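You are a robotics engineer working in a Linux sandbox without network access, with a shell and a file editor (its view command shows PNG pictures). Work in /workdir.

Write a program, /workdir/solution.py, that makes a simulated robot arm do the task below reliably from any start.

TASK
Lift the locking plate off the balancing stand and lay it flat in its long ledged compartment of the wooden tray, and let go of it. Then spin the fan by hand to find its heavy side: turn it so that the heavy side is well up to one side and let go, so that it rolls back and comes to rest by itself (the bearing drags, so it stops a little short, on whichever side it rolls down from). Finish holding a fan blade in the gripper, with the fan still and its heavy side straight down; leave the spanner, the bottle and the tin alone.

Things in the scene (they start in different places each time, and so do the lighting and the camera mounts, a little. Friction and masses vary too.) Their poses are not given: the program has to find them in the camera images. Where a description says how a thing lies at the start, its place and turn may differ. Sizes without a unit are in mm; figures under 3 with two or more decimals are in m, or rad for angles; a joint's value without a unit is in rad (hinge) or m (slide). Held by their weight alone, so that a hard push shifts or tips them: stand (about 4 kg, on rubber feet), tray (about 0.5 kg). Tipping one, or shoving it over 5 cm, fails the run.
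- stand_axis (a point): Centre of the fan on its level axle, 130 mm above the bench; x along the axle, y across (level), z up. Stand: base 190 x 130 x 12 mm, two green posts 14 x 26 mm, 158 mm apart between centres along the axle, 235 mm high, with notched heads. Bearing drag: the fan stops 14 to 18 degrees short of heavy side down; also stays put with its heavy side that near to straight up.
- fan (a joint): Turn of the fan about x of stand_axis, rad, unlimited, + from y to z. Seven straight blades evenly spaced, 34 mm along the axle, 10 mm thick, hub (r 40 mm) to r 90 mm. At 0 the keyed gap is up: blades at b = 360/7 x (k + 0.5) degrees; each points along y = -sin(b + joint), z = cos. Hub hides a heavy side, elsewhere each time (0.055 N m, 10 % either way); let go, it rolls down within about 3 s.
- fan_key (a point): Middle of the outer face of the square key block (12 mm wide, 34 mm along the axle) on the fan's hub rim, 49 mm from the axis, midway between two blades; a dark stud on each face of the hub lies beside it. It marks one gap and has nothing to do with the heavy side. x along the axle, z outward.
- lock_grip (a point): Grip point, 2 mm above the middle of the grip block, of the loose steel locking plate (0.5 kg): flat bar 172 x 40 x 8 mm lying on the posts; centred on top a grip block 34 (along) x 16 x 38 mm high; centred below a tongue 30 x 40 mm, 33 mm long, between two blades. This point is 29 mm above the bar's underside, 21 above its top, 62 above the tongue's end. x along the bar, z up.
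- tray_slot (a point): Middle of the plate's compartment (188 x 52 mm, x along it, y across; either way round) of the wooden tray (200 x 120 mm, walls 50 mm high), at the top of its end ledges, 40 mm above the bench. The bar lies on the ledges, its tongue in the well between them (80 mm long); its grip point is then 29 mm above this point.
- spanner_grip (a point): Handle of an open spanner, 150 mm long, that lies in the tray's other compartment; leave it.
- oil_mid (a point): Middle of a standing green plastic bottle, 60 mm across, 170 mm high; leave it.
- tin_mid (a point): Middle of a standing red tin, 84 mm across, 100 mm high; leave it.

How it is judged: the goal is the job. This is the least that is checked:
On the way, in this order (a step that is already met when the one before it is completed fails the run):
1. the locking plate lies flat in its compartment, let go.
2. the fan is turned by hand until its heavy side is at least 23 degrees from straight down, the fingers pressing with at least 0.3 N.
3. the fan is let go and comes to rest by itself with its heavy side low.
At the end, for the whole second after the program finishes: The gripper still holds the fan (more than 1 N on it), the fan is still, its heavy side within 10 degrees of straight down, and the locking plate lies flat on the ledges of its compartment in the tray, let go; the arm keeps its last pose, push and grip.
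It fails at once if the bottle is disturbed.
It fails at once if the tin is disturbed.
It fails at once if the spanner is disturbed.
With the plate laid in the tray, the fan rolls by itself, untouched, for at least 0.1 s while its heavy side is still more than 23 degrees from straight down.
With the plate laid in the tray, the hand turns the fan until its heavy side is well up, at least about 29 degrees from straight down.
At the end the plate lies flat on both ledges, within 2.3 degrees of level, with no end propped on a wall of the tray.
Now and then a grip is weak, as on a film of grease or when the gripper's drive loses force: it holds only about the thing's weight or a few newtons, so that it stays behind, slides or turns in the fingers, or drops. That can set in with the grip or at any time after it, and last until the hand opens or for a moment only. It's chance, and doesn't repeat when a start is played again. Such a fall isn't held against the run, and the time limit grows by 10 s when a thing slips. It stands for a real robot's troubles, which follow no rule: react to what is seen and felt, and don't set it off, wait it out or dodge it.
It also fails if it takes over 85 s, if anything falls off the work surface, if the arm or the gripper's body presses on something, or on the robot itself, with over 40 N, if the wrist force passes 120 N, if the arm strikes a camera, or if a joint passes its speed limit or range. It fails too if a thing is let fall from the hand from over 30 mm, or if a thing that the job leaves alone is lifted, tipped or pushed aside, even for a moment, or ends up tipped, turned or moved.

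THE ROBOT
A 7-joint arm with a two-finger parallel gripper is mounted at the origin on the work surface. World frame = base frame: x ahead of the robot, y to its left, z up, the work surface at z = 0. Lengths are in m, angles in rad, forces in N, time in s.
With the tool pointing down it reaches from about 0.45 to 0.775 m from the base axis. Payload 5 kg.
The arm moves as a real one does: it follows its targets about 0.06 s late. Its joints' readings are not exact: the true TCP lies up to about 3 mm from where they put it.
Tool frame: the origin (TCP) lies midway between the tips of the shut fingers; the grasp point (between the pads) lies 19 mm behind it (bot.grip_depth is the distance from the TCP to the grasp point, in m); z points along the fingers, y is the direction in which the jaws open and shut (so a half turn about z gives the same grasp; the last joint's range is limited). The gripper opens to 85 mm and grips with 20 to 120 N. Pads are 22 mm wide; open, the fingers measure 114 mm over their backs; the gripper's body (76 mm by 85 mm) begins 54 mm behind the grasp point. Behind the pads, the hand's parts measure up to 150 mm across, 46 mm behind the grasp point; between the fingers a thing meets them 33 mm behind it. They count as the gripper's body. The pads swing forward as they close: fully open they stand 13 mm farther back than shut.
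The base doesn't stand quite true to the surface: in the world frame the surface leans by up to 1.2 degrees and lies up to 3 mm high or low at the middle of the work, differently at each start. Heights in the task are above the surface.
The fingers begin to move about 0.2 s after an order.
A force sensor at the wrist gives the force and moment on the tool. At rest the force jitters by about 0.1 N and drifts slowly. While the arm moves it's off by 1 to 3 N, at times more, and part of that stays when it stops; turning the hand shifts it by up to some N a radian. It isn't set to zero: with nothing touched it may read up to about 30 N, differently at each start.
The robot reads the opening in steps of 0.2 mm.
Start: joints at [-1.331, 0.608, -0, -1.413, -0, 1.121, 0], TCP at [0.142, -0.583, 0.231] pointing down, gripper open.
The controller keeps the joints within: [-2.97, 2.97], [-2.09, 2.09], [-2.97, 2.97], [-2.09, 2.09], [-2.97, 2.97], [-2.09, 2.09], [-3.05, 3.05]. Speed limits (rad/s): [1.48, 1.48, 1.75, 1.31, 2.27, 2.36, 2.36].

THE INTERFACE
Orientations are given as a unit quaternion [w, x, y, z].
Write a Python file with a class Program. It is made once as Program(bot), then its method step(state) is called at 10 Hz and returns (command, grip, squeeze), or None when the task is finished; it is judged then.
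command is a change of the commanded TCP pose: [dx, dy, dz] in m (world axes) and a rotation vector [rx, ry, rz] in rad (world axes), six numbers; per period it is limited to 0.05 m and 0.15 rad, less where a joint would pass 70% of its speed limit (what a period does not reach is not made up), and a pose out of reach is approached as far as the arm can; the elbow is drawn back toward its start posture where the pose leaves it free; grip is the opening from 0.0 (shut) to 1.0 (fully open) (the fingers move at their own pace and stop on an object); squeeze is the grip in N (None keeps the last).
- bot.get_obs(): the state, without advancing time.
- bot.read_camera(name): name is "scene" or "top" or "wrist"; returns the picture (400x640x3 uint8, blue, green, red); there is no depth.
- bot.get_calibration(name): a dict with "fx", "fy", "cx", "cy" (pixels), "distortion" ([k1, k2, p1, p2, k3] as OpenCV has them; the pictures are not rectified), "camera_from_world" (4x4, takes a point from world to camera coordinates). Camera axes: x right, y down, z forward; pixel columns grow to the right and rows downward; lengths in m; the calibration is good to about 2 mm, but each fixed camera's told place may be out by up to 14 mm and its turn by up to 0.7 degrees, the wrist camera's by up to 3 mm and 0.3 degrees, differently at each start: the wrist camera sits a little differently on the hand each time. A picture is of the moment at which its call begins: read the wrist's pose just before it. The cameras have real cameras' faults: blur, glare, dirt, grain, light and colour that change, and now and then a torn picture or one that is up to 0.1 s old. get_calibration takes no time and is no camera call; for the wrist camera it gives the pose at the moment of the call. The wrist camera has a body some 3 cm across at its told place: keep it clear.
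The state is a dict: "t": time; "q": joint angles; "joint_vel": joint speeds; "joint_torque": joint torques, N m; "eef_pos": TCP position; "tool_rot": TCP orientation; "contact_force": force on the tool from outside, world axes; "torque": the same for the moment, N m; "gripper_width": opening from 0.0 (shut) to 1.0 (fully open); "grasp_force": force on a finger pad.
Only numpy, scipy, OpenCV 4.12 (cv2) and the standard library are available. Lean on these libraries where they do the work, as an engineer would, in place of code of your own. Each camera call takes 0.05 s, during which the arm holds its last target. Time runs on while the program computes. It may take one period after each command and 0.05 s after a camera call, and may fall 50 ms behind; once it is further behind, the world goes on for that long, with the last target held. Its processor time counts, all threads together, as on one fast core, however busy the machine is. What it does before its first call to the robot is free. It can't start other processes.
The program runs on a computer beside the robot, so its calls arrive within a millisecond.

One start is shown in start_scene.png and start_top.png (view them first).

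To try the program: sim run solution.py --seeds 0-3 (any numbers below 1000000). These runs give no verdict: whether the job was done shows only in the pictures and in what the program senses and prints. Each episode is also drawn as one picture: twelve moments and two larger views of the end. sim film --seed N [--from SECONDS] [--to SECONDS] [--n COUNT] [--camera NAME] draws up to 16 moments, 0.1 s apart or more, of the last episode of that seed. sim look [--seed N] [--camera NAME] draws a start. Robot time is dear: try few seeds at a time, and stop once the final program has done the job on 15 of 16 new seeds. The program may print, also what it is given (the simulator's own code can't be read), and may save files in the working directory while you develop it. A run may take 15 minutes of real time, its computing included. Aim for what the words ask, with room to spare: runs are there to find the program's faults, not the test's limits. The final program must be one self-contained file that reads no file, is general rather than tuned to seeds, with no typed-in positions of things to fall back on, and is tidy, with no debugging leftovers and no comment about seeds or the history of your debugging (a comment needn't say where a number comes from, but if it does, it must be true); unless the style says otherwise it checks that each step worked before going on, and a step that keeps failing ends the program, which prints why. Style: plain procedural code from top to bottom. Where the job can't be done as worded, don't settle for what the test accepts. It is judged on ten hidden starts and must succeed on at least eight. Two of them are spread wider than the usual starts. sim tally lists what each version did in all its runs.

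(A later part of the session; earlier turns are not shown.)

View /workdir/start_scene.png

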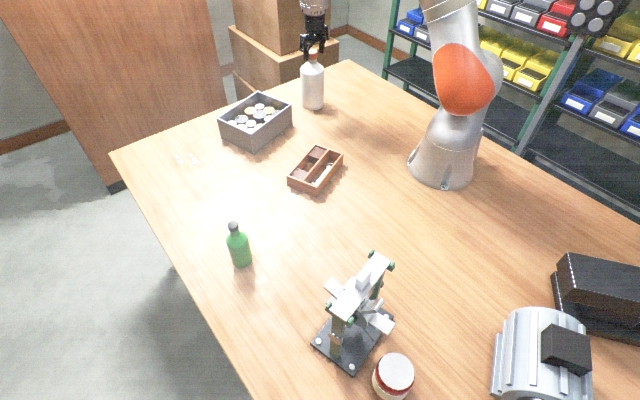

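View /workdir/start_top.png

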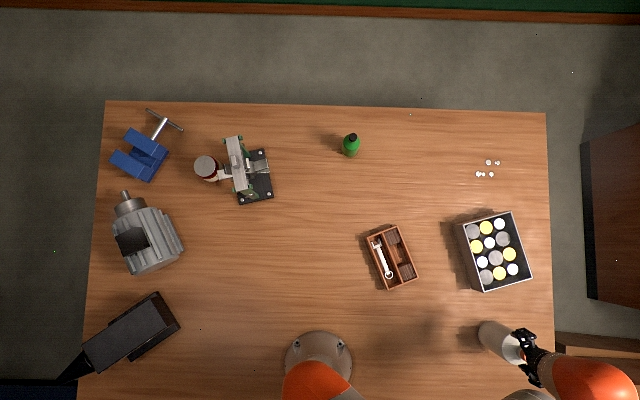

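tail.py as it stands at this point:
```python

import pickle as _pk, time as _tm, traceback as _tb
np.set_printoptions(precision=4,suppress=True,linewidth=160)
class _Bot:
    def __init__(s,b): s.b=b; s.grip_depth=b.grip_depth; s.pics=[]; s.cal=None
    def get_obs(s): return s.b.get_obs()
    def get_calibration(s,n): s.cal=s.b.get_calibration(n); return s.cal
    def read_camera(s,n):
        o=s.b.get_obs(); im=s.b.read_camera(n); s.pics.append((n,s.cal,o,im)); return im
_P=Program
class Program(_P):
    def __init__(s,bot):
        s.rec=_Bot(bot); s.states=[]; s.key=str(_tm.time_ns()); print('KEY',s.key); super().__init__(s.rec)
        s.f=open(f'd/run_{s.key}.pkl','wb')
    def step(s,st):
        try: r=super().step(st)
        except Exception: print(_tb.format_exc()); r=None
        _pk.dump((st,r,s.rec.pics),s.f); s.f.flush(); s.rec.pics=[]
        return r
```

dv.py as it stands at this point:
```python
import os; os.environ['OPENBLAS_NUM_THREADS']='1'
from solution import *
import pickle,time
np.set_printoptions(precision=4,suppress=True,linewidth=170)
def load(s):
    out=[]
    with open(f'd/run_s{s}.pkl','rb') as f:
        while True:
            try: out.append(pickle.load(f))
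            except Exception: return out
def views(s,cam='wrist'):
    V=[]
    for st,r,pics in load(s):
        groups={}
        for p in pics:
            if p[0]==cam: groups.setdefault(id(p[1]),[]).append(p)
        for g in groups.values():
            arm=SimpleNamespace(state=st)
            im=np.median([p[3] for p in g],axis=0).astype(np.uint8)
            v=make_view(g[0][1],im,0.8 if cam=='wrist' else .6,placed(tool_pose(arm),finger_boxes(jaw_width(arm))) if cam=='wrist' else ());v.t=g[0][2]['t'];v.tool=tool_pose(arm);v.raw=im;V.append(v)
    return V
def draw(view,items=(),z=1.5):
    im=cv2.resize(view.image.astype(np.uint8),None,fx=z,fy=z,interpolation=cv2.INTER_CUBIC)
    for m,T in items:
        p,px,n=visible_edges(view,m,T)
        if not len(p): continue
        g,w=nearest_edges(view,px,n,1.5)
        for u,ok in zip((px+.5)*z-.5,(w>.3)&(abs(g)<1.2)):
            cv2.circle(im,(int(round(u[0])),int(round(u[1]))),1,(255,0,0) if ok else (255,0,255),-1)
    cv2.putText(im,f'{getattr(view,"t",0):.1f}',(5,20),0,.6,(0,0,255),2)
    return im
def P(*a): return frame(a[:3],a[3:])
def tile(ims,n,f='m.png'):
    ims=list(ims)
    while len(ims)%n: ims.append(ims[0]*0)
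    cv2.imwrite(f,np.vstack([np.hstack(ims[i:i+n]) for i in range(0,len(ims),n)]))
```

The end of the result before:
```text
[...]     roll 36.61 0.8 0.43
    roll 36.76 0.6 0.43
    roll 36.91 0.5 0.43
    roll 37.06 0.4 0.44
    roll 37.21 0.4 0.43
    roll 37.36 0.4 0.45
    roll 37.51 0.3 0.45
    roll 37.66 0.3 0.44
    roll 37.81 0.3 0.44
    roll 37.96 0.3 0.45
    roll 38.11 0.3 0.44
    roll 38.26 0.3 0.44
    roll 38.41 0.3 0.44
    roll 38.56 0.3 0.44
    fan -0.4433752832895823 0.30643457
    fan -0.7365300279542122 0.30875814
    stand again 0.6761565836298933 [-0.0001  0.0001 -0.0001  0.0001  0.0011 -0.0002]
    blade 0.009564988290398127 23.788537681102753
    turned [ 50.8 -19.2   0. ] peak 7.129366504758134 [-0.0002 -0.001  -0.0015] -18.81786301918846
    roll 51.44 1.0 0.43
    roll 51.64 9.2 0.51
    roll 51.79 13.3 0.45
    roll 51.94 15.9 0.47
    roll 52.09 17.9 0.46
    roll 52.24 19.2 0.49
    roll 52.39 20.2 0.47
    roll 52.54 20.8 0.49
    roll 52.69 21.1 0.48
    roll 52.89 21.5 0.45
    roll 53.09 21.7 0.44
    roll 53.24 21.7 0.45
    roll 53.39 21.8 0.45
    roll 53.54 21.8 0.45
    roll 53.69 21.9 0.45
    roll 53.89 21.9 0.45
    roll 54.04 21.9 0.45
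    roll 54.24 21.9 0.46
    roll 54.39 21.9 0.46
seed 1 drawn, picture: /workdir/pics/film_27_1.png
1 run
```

```bash
cd /workdir; python3 - <<'E'
from dv import *
L=load(1);f0=L[0][0]['contact_force']
for st,r,p in L:
    if 11<st['t']<23 or 30<st['t']<36: print(f"{st['t']:.2f}",st['eef_pos'],(st['contact_force']-f0).round(1),(st['torque']-L[0][0]['torque']).round(2),round(st['gripper_width']*85,1),round(st['grasp_force'],1),round(np.max(abs(st['joint_vel'])/[1.48,1.48,1.75,1.31,2.27,2.36,2.36]),2))
V=views(1);print([round(v.t,1) for v in V])
tile([draw(V[i],z=1) for i in (5,6,7,8,10,11)],2)
E
sed -i "s/s.pics.append((n,s.cal,o,im))/s.pics.append((n,s.cal,o,cv2.imencode('.jpg',im,[1,96])[1]))/" tail.py
sed -i "s/np.median(\[p\[3\] for p in g\]/np.median([p[3] if p[3].ndim==3 else cv2.imdecode(p[3],1) for p in g]/" dv.py
```

View /workdir/m.png

```text
11.24 [0.6313 0.255  0.3631] [0.3 1.3 0.3] [ 0.01  0.06 -0.11] 85.0 0.0 0.1
11.34 [0.6313 0.2488 0.3563] [0.4 2.5 0.7] [ 0.01  0.05 -0.1 ] 85.0 0.0 0.28
11.44 [0.6313 0.2375 0.344 ] [ 0.3  0.  -0.3] [-0.01  0.05 -0.12] 72.8 0.0 0.38
11.54 [0.6311 0.2236 0.3289] [-0.5  0.4  0.5] [-0.02  0.05 -0.1 ] 58.8 0.0 0.39
11.64 [0.6309 0.2097 0.3138] [ 0.3 -0.1  0.2] [-0.02  0.04 -0.11] 50.0 0.0 0.32
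11.74 [0.6308 0.1986 0.3019] [1.  0.1 0.1] [-0.04  0.05 -0.11] 50.0 0.0 0.21
11.84 [0.6306 0.1926 0.2954] [ 0.2 -0.3  0.5] [-0.04  0.04 -0.1 ] 50.0 0.0 0.07
11.94 [0.6307 0.1913 0.2938] [ 0.5  0.4 -0.2] [-0.04  0.03 -0.1 ] 50.0 0.0 0.01
12.04 [0.6307 0.1914 0.2939] [0.9 0.5 0. ] [-0.02  0.06 -0.11] 50.0 0.0 0.01
12.14 [0.6308 0.1915 0.2903] [0.6 1.2 0.2] [-0.02  0.05 -0.12] 50.0 0.0 0.08
12.24 [0.6307 0.1914 0.283 ] [0.2 1.1 0.6] [-0.03  0.04 -0.11] 50.0 0.0 0.08
12.34 [0.6307 0.1914 0.2758] [ 1.   0.2 -0.1] [-0.03  0.04 -0.11] 50.0 0.0 0.08
12.44 [0.6307 0.1915 0.2687] [0.5 0.3 0.7] [-0.04  0.04 -0.12] 50.0 0.0 0.07
12.54 [0.6307 0.1914 0.2615] [0.1 0.8 0.5] [-0.02  0.04 -0.12] 50.0 0.0 0.07
12.64 [0.6307 0.1914 0.2544] [0.4 0.9 0.6] [-0.03  0.06 -0.11] 50.0 0.0 0.07
12.74 [0.6307 0.1914 0.2472] [-0.2  0.2  1. ] [-0.02  0.04 -0.13] 50.0 0.0 0.07
12.84 [0.6305 0.1914 0.2437] [ 0.6  0.8 -0.6] [-0.03  0.05 -0.11] 50.0 0.0 0.01
12.94 [0.6307 0.1914 0.2439] [ 0.6  0.7 -0. ] [-0.01  0.05 -0.11] 50.0 0.0 0.01
13.04 [0.6307 0.1914 0.2439] [ 0.5  0.7 -0. ] [-0.02  0.04 -0.11] 50.0 0.0 0.01
13.14 [0.6307 0.1914 0.244 ] [0.5 0.6 0.1] [-0.03  0.04 -0.11] 50.0 0.0 0.01
13.24 [0.6307 0.1914 0.2439] [ 0.5  0.5 -0. ] [-0.02  0.05 -0.11] 36.9 0.0 0.01
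13.34 [0.6307 0.1915 0.2439] [ 0.5  0.9 -0. ] [-0.03  0.04 -0.11] 21.9 0.0 0.01
13.44 [0.6307 0.1914 0.2441] [-0.5 -0.3  4. ] [-0.25  0.28 -0.14] 15.0 78.3 0.0
13.54 [0.6307 0.1914 0.2441] [-0.2 -0.2  3.9] [-0.28  0.27 -0.13] 15.0 78.3 0.0
13.64 [0.6305 0.1913 0.2457] [ 0.3  0.2 -5.1] [-0.15  0.11 -0.11] 15.0 77.9 0.03
13.74 [0.6305 0.1913 0.2514] [ 0.7  0.1 -4.3] [-0.12  0.11 -0.1 ] 15.0 77.9 0.07
13.84 [0.6306 0.1914 0.2571] [ 0.3  0.4 -4.7] [-0.13  0.12 -0.11] 15.0 78.0 0.04
13.94 [0.6306 0.1914 0.2615] [ 0.1  0.9 -4.9] [-0.03  0.08 -0.12] 15.0 77.9 0.05
14.04 [0.6304 0.1914 0.271 ] [ 0.6  0.2 -4.5] [-0.02  0.05 -0.12] 15.0 77.9 0.15
14.14 [0.6306 0.1914 0.2878] [ 0.7  1.  -4.4] [-0.01  0.03 -0.12] 15.0 77.9 0.22
14.24 [0.6307 0.1914 0.307 ] [ 0.3  0.5 -3.2] [-0.02  0.03 -0.11] 15.0 77.9 0.24
14.34 [0.6307 0.1914 0.3235] [-0.1  0.6 -3.4] [-0.02  0.05 -0.12] 15.0 77.9 0.19
14.44 [0.6308 0.1915 0.3328] [ 0.   1.1 -4.6] [-0.01  0.06 -0.12] 15.0 77.9 0.07
14.54 [0.6307 0.1914 0.335 ] [ 0.3  1.  -4.1] [-0.03  0.06 -0.11] 15.0 77.9 0.0
14.64 [0.6306 0.1914 0.3348] [ 0.2  1.  -4.5] [-0.01  0.05 -0.12] 15.0 77.9 0.0
14.89 [0.6304 0.1903 0.3348] [ 0.4  1.1 -4.6] [ 0.    0.05 -0.12] 15.0 77.9 0.03
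14.99 [0.6297 0.1856 0.3347] [ 0.6  0.9 -3.9] [ 0.01  0.04 -0.11] 15.0 78.0 0.1
15.09 [0.6283 0.1765 0.3347] [ 0.5  0.4 -3.6] [-0.01  0.05 -0.12] 15.0 78.0 0.16
15.19 [0.6263 0.163  0.3347] [ 0.2  0.8 -5.3] [-0.01  0.04 -0.1 ] 15.0 78.0 0.21
15.29 [0.6236 0.1454 0.3348] [-0.3  1.6 -4.8] [ 0.    0.05 -0.12] 15.0 78.0 0.24
15.39 [0.6204 0.1242 0.3348] [ 1.2  0.8 -3.7] [-0.01  0.03 -0.1 ] 15.0 78.0 0.26
15.49 [0.6167 0.0997 0.3348] [ 0.6  0.6 -4.2] [-0.01  0.04 -0.11] 15.0 78.0 0.26
15.59 [0.6125 0.0722 0.3348] [-0.2  1.1 -4.6] [-0.02  0.03 -0.11] 15.0 78.0 0.28
15.69 [0.608  0.0425 0.3348] [ 0.4  1.2 -5.5] [-0.02  0.03 -0.11] 15.0 78.0 0.3
15.79 [0.6032 0.0109 0.3348] [ 0.8  1.4 -5. ] [-0.03  0.03 -0.12] 15.0 78.0 0.32
15.89 [ 0.5982 -0.0218  0.3348] [ 0.7  0.7 -5.3] [-0.02  0.04 -0.12] 15.0 78.0 0.34
15.99 [ 0.5931 -0.0551  0.3348] [ 0.6  0.2 -4.3] [-0.02  0.03 -0.1 ] 15.0 78.0 0.34
16.09 [ 0.588  -0.0884  0.3349] [-0.5 -0.4 -5.1] [-0.03  0.03 -0.11] 15.0 78.0 0.34
16.19 [ 0.5829 -0.1211  0.3348] [ 0.1  0.6 -4.9] [-0.03  0.03 -0.12] 15.0 78.0 0.34
16.29 [ 0.5781 -0.1525  0.3348] [ 1.   1.2 -3.9] [-0.03  0.03 -0.11] 15.0 78.0 0.32
16.39 [ 0.5736 -0.182   0.3348] [ 1.2  1.5 -4.3] [-0.03  0.05 -0.1 ] 15.0 78.0 0.3
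16.49 [ 0.5694 -0.2092  0.3348] [-0.   0.6 -4.5] [-0.04  0.05 -0.11] 15.0 78.0 0.27
16.59 [ 0.5656 -0.2335  0.3348] [-0.1  1.2 -4.4] [-0.04  0.07 -0.11] 15.0 78.0 0.24
16.69 [ 0.5624 -0.2544  0.3348] [ 1.3  0.2 -4.1] [-0.05  0.07 -0.12] 15.0 78.0 0.21
16.79 [ 0.5597 -0.2716  0.3348] [ 0.2  0.6 -4.4] [-0.04  0.06 -0.13] 15.0 78.0 0.17
16.89 [ 0.5577 -0.2847  0.3348] [ 0.9  0.4 -4.3] [-0.02  0.08 -0.12] 15.0 78.0 0.12
16.99 [ 0.5563 -0.2936  0.3348] [-0.1  0.4 -3.8] [-0.06  0.09 -0.13] 15.0 78.0 0.08
17.09 [ 0.5556 -0.298   0.3348] [ 0.3  0.5 -4.5] [-0.04  0.08 -0.11] 15.0 78.0 0.03
17.19 [ 0.5556 -0.299   0.3324] [ 0.4  1.5 -4.6] [-0.02  0.07 -0.1 ] 15.0 78.0 0.06
17.29 [ 0.5557 -0.2989  0.3231] [ 0.8  0.  -3.8] [-0.01  0.07 -0.11] 15.0 78.0 0.18
17.39 [ 0.5558 -0.2989  0.3054] [ 0.3 -0.5 -4.8] [-0.02  0.05 -0.12] 15.0 78.0 0.26
17.49 [ 0.5558 -0.2989  0.2806] [ 1.   0.1 -4.1] [-0.01  0.06 -0.11] 15.0 78.0 0.29
17.59 [ 0.5558 -0.2989  0.2511] [ 0.4  1.3 -4.2] [-0.03  0.05 -0.12] 15.0 78.0 0.29
17.69 [ 0.5558 -0.2989  0.219 ] [ 0.9  1.8 -3.9] [-0.01  0.06 -0.12] 15.0 78.0 0.28
17.79 [ 0.5557 -0.2988  0.187 ] [ 0.9  0.4 -4.5] [-0.02  0.05 -0.11] 15.0 78.0 0.26
17.89 [ 0.5555 -0.2988  0.1578] [ 1.4  1.8 -3.7] [-0.03  0.06 -0.13] 15.0 78.0 0.23
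17.99 [ 0.5554 -0.2987  0.1335] [ 0.5  0.7 -4.5] [-0.01  0.06 -0.13] 15.0 78.0 0.19
18.09 [ 0.5553 -0.2987  0.1164] [ 1.2  0.3 -4.7] [-0.01  0.08 -0.11] 15.0 78.0 0.13
18.19 [ 0.5552 -0.2986  0.1076] [ 0.7  0.7 -4.2] [-0.01  0.07 -0.13] 15.0 78.0 0.05
18.29 [ 0.5553 -0.2987  0.1056] [ 0.5  0.4 -4.6] [-0.01  0.07 -0.12] 15.0 78.0 0.01
18.39 [ 0.5555 -0.2987  0.1058] [ 0.6  0.4 -4.2] [-0.03  0.06 -0.13] 15.0 78.0 0.01
18.64 [ 0.5557 -0.2989  0.1021] [ 0.7  0.3 -3. ] [-0.03  0.06 -0.12] 15.0 78.0 0.07
18.74 [ 0.5555 -0.2988  0.0945] [ 0.   0.3 -4.1] [ 0.01  0.07 -0.12] 15.0 78.0 0.08
18.84 [ 0.5554 -0.2988  0.0871] [ 0.1  1.  -3.8] [-0.02  0.08 -0.13] 15.0 78.0 0.08
18.94 [ 0.5554 -0.2988  0.0797] [ 0.4  0.2 -4.2] [-0.03  0.08 -0.13] 15.0 78.0 0.08
19.04 [ 0.5553 -0.2988  0.0724] [ 0.1  0.3 -4.4] [-0.02  0.06 -0.12] 15.0 78.0 0.08
19.14 [ 0.5551 -0.2987  0.0688] [ 0.4  0.5 -4.7] [-0.01  0.08 -0.13] 15.0 78.0 0.01
19.24 [ 0.5553 -0.2988  0.0689] [ 0.5  0.8 -3.9] [-0.02  0.07 -0.11] 15.0 78.0 0.01
19.34 [ 0.5554 -0.2988  0.068 ] [ 0.4  0.8 -4.2] [-0.01  0.06 -0.12] 15.0 78.0 0.02
19.44 [ 0.5553 -0.2988  0.0659] [ 0.6  0.4 -4.4] [-0.02  0.06 -0.12] 15.0 78.0 0.02
19.54 [ 0.5553 -0.2988  0.0639] [ 0.2 -0.  -4.4] [-0.    0.08 -0.12] 15.0 78.0 0.02
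19.64 [ 0.5553 -0.2988  0.0619] [-0.2  0.3 -3.9] [-0.02  0.07 -0.12] 15.0 78.0 0.02
19.74 [ 0.5553 -0.2988  0.0599] [-0.1  0.3 -4.2] [-0.02  0.08 -0.13] 15.0 78.0 0.02
19.84 [ 0.5553 -0.2988  0.0579] [ 0.3  0.2 -4.3] [-0.    0.06 -0.13] 15.0 78.0 0.02
19.94 [ 0.5553 -0.2988  0.0559] [ 0.3  0.6 -4.2] [-0.01  0.06 -0.11] 15.0 78.0 0.02
20.04 [ 0.5553 -0.2988  0.0539] [-0.1  0.7 -4.1] [-0.01  0.06 -0.13] 15.0 78.0 0.02
20.14 [ 0.5553 -0.2988  0.0519] [ 0.1  0.9 -4.1] [-0.02  0.07 -0.11] 15.0 78.0 0.02
20.24 [ 0.5555 -0.2989  0.0506] [-6.   4.2 39.2] [ 1.01  1.86 -0.12] 15.0 84.1 0.01
20.34 [ 0.5558 -0.2991  0.0508] [0.4 1.1 9.9] [ 0.35  0.54 -0.12] 15.0 80.5 0.0
20.44 [ 0.5557 -0.299   0.0508] [2.  0.1 4.6] [ 0.14  0.21 -0.13] 15.0 79.2 0.0
20.54 [ 0.5557 -0.299   0.0508] [1.6 0.2 5.4] [ 0.17  0.26 -0.13] 15.0 79.2 0.0
20.64 [ 0.5555 -0.2989  0.0506] [ 0.3  0.6 -0.1] [-0.01  0.05 -0.12] 28.1 0.0 0.0
20.74 [ 0.5555 -0.2989  0.0506] [0.4 0.5 0.1] [-0.01  0.06 -0.12] 43.0 0.0 0.0
20.84 [ 0.5555 -0.2989  0.0506] [0.3 0.4 0. ] [-0.01  0.06 -0.13] 45.0 0.0 0.0
20.94 [ 0.5555 -0.2989  0.0505] [ 0.4  0.4 -0.2] [-0.01  0.05 -0.12] 45.0 0.0 0.0
21.04 [ 0.5554 -0.2989  0.0531] [ 0.1  0.4 -0.1] [-0.04  0.09 -0.12] 45.0 0.0 0.05
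21.14 [ 0.5553 -0.2988  0.0627] [ 0.4  0.9 -1.8] [-0.01  0.07 -0.11] 45.0 0.0 0.15
21.24 [ 0.5554 -0.2989  0.08  ] [ 0.1  0.3 -1.1] [-0.01  0.04 -0.11] 45.0 0.0 0.21
21.34 [ 0.5555 -0.2989  0.1014] [ 0.7  0.7 -0.3] [-0.02  0.04 -0.11] 45.0 0.0 0.22
21.44 [ 0.5556 -0.299   0.1226] [ 0.7 -0.1 -0. ] [-0.02  0.05 -0.13] 45.0 0.0 0.19
21.54 [ 0.5557 -0.299   0.1395] [0.3 0.9 0.1] [-0.03  0.06 -0.11] 45.0 0.0 0.12
21.64 [ 0.5557 -0.299   0.1486] [0.6 0.8 0.6] [-0.02  0.06 -0.13] 45.0 0.0 0.04
21.74 [ 0.5556 -0.299   0.1508] [-0.1  0.7  0.2] [-0.02  0.06 -0.12] 45.0 0.0 0.0
21.84 [ 0.5555 -0.2989  0.1506] [ 0.2  0.9 -0. ] [-0.    0.05 -0.12] 45.0 0.0 0.0
22.09 [ 0.5554 -0.2989  0.1534] [ 0.8  1.1 -0.3] [-0.03  0.04 -0.11] 45.0 0.0 0.05
22.19 [ 0.5553 -0.2988  0.1644] [ 0.4  1.  -1.1] [-0.01  0.05 -0.12] 45.0 0.0 0.13
22.29 [ 0.5554 -0.2989  0.1851] [ 1.   1.  -0.5] [-0.01  0.05 -0.13] 45.0 0.0 0.2
22.39 [ 0.5555 -0.299   0.2127] [ 0.7  1.  -0.6] [-0.03  0.04 -0.13] 45.0 0.0 0.25
22.49 [ 0.5557 -0.299   0.244 ] [ 0.2 -0.6  1.1] [-0.04  0.04 -0.11] 45.0 0.0 0.28
22.59 [ 0.5557 -0.2991  0.2752] [1.9 1.6 1.1] [-0.03  0.04 -0.11] 45.0 0.0 0.31
22.69 [ 0.5557 -0.2991  0.3024] [ 1.5 -0.7  1.2] [-0.02  0.04 -0.11] 45.0 0.0 0.29
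22.79 [ 0.5557 -0.299   0.3224] [0.2 0.8 0.3] [-0.03  0.04 -0.11] 45.0 0.0 0.21
22.89 [ 0.5557 -0.299   0.3328] [1.  1.3 0.5] [-0.04  0.06 -0.11] 45.0 0.0 0.07
22.99 [ 0.5557 -0.2978  0.3351] [0.6 0.7 0.5] [-0.04  0.05 -0.12] 45.0 0.0 0.03
30.06 [0.6509 0.2303 0.203 ] [0.6 1.  0.6] [ 0.58 -0.05 -0.13] 33.9 0.0 0.21
30.16 [0.6495 0.2274 0.1975] [ 0.1  1.  -0.1] [ 0.58 -0.04 -0.11] 33.9 0.0 0.2
30.26 [0.6481 0.2246 0.1919] [0.4 1.2 0. ] [ 0.58 -0.02 -0.11] 33.9 0.0 0.19
30.36 [0.6467 0.2217 0.1863] [1.3 1.3 0.1] [ 0.57 -0.04 -0.1 ] 33.9 0.0 0.18
30.46 [0.6453 0.2188 0.1807] [ 1.1  0.9 -0.4] [ 0.58 -0.03 -0.11] 33.9 0.0 0.17
30.56 [0.6445 0.2174 0.178 ] [ 0.5  0.9 -0.3] [ 0.58 -0.03 -0.11] 33.9 0.0 0.01
30.66 [0.6446 0.2175 0.1781] [0.6 1.1 0. ] [ 0.59 -0.04 -0.1 ] 33.9 0.0 0.01
30.76 [0.6446 0.2175 0.1782] [ 0.6  1.1 -0.1] [ 0.58 -0.03 -0.12] 33.9 0.0 0.01
30.86 [0.6446 0.2175 0.1782] [0.7 1.3 0.1] [ 0.59 -0.04 -0.11] 33.9 0.0 0.01
30.96 [0.6446 0.2175 0.1782] [ 0.7  1.2 -0. ] [ 0.57 -0.03 -0.11] 20.8 0.0 0.01
31.06 [0.6446 0.2174 0.1783] [-1.3 -1.5  4.6] [-0.54  0.54 -0.02] 9.7 22.6 0.01
31.16 [0.6446 0.2173 0.1783] [-0.8 -0.5  3.3] [-0.3   0.49 -0.03] 9.7 22.2 0.01
31.26 [0.6446 0.2172 0.1784] [-0.3 -0.8  3.9] [-0.38  0.42  0.02] 9.7 22.2 0.04
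31.36 [0.6444 0.2168 0.1786] [-0.4 -1.4  3.9] [-0.45  0.44 -0.  ] 9.7 22.3 0.14
31.46 [0.644  0.2161 0.179 ] [-1.  -0.6  4.2] [-0.34  0.56 -0.06] 9.7 22.3 0.22
31.56 [0.6435 0.215  0.1797] [-1.1  0.   4.7] [-0.29  0.61 -0.11] 9.7 22.2 0.3
31.66 [0.6428 0.2135 0.1806] [-1.2  0.   4. ] [-0.23  0.66 -0.12] 9.7 22.1 0.36
31.76 [0.642  0.2117 0.1816] [-1.8  0.8  5.5] [-0.22  0.75 -0.15] 9.7 22.2 0.41
31.86 [0.641  0.2095 0.1826] [-2.6  0.5  5.9] [-0.2   0.78 -0.15] 9.7 22.1 0.45
31.96 [0.6398 0.207  0.1837] [-2.   1.3  5.2] [-0.16  0.75 -0.11] 9.7 21.9 0.48
32.06 [0.6384 0.2042 0.1847] [-1.8  0.8  5.5] [-0.15  0.72 -0.08] 9.7 21.8 0.5
32.16 [0.637  0.2011 0.1856] [-1.8  0.8  5.8] [-0.19  0.72 -0.05] 9.7 21.7 0.51
32.26 [0.6354 0.1977 0.1864] [-2.7  0.5  6.5] [-0.21  0.69 -0.03] 9.7 21.6 0.51
32.36 [0.6337 0.1942 0.1869] [-2.   0.6  6.4] [-0.27  0.55 -0.01] 9.7 21.3 0.51
32.46 [0.632  0.1905 0.1872] [-0.9  0.3  5.2] [-0.32  0.43  0.02] 9.7 21.1 0.5
32.56 [0.6303 0.1867 0.1872] [-0.2 -0.8  5.4] [-0.43  0.4  -0.  ] 9.7 21.1 0.48
32.66 [0.6285 0.183  0.1869] [-0.5 -1.2  6.2] [-0.53  0.4  -0.01] 9.7 21.2 0.45
32.76 [0.6268 0.1792 0.1864] [-1.6 -1.4  7.1] [-0.63  0.38 -0.04] 9.7 21.0 0.42
32.86 [0.6251 0.1756 0.1856] [ 0.3 -1.9  5.1] [-0.69  0.26 -0.1 ] 9.7 20.7 0.45
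32.96 [0.6235 0.1721 0.1846] [ 0.2 -1.9  4.7] [-0.76  0.27 -0.12] 9.7 20.6 0.49
33.06 [0.622  0.1689 0.1834] [-1.3 -3.   5.6] [-0.8   0.36 -0.15] 9.7 20.7 0.52
33.16 [0.6206 0.1659 0.1821] [-0.7 -1.9  5.3] [-0.78  0.35 -0.15] 9.7 20.6 0.54
33.26 [0.6194 0.1632 0.1807] [ 0.9 -2.1  4.8] [-0.74  0.33 -0.15] 9.7 20.3 0.54
33.36 [0.6183 0.1609 0.1793] [-0.6 -2.   3.5] [-0.68  0.36 -0.14] 9.7 20.3 0.51
33.46 [0.6173 0.1588 0.1779] [-0.1 -1.1  2.7] [-0.67  0.4  -0.13] 9.7 20.1 0.46
33.56 [0.6165 0.1572 0.1767] [-1.6 -1.3  3.6] [-0.63  0.45 -0.09] 9.7 20.3 0.39
33.66 [0.6159 0.1559 0.1757] [-0.9 -1.2  3.7] [-0.61  0.46 -0.08] 9.7 20.3 0.31
33.76 [0.6154 0.1549 0.175 ] [-0.6 -1.2  2.5] [-0.61  0.46 -0.07] 9.7 20.2 0.23
33.86 [0.6151 0.1543 0.1745] [-1.4 -1.5  4.2] [-0.54  0.44 -0.07] 9.7 20.4 0.14
33.96 [0.615  0.1539 0.1743] [ 0.  -1.3  2.9] [-0.52  0.29 -0.16] 9.7 20.1 0.05
34.06 [0.615  0.1538 0.1742] [ 0.7 -1.2  2. ] [-0.67  0.32 -0.2 ] 9.7 20.0 0.0
34.16 [0.615  0.1539 0.1742] [ 0.5 -1.6  1.9] [-0.73  0.36 -0.22] 9.7 20.0 0.01
34.26 [0.615  0.1539 0.1742] [ 0.5 -1.6  1.9] [-0.74  0.36 -0.23] 9.7 20.0 0.01
34.51 [0.615  0.1539 0.1742] [ 0.5 -1.6  2. ] [-0.75  0.37 -0.23] 9.7 20.0 0.01
34.61 [0.615  0.1539 0.1742] [ 0.5 -1.7  2.1] [-0.72  0.37 -0.24] 9.7 20.0 0.0
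34.71 [0.6142 0.1528 0.1758] [ 0.2  0.4 -0.3] [-0.55  0.45 -0.1 ] 22.8 0.2 0.05
34.81 [0.6122 0.1482 0.1815] [ 0.2  0.9 -0.3] [-0.57  0.47 -0.11] 33.9 0.1 0.14
34.91 [0.6092 0.1409 0.1905] [1.1 0.6 0.2] [-0.52  0.43 -0.11] 33.9 0.3 0.17
35.01 [0.6063 0.1335 0.1995] [-0.7 -0.9  0.3] [-0.63  0.49 -0.15] 33.9 0.0 0.14
35.11 [0.6045 0.1291 0.2049] [0.2 0.2 0.8] [-0.62  0.47 -0.11] 33.9 0.0 0.06
35.21 [0.604  0.128  0.2063] [-0.1  0.3  0.5] [-0.63  0.49 -0.13] 33.9 0.0 0.01
35.41 [0.6039 0.1282 0.2062] [0.2 0.4 0.5] [-0.63  0.5  -0.13] 33.9 0.0 0.01
35.56 [0.6039 0.1282 0.2062] [0.  0.3 0.5] [-0.62  0.5  -0.14] 33.9 0.0 0.01
35.71 [0.6039 0.1282 0.2062] [-0.1  0.3  0.4] [-0.62  0.48 -0.11] 33.9 0.0 0.01
35.86 [0.6039 0.1282 0.2062] [-0.1  0.4  0.5] [-0.62  0.49 -0.13] 33.9 0.0 0.01
[0.1, 4.5, 6.1, 9.4, 11.0, 14.6, 18.4, 21.8, 25.8, 27.1, 34.3, 35.2, 35.4, 35.6, 35.7, 35.9, 36.0, 36.2, 36.3, 36.5, 36.6, 36.8, 36.9, 37.1, 37.2, 37.4, 37.5, 37.7, 37.8, 38.0, 38.1, 38.3, 38.4, 38.6, 41.9, 43.5, 50.4, 51.4, 51.6, 51.8, 51.9, 52.1, 52.2, 52.4, 52.5, 52.7, 52.9, 53.1, 53.2, 53.4, 53.5, 53.7, 53.9, 54.0, 54.2]
```

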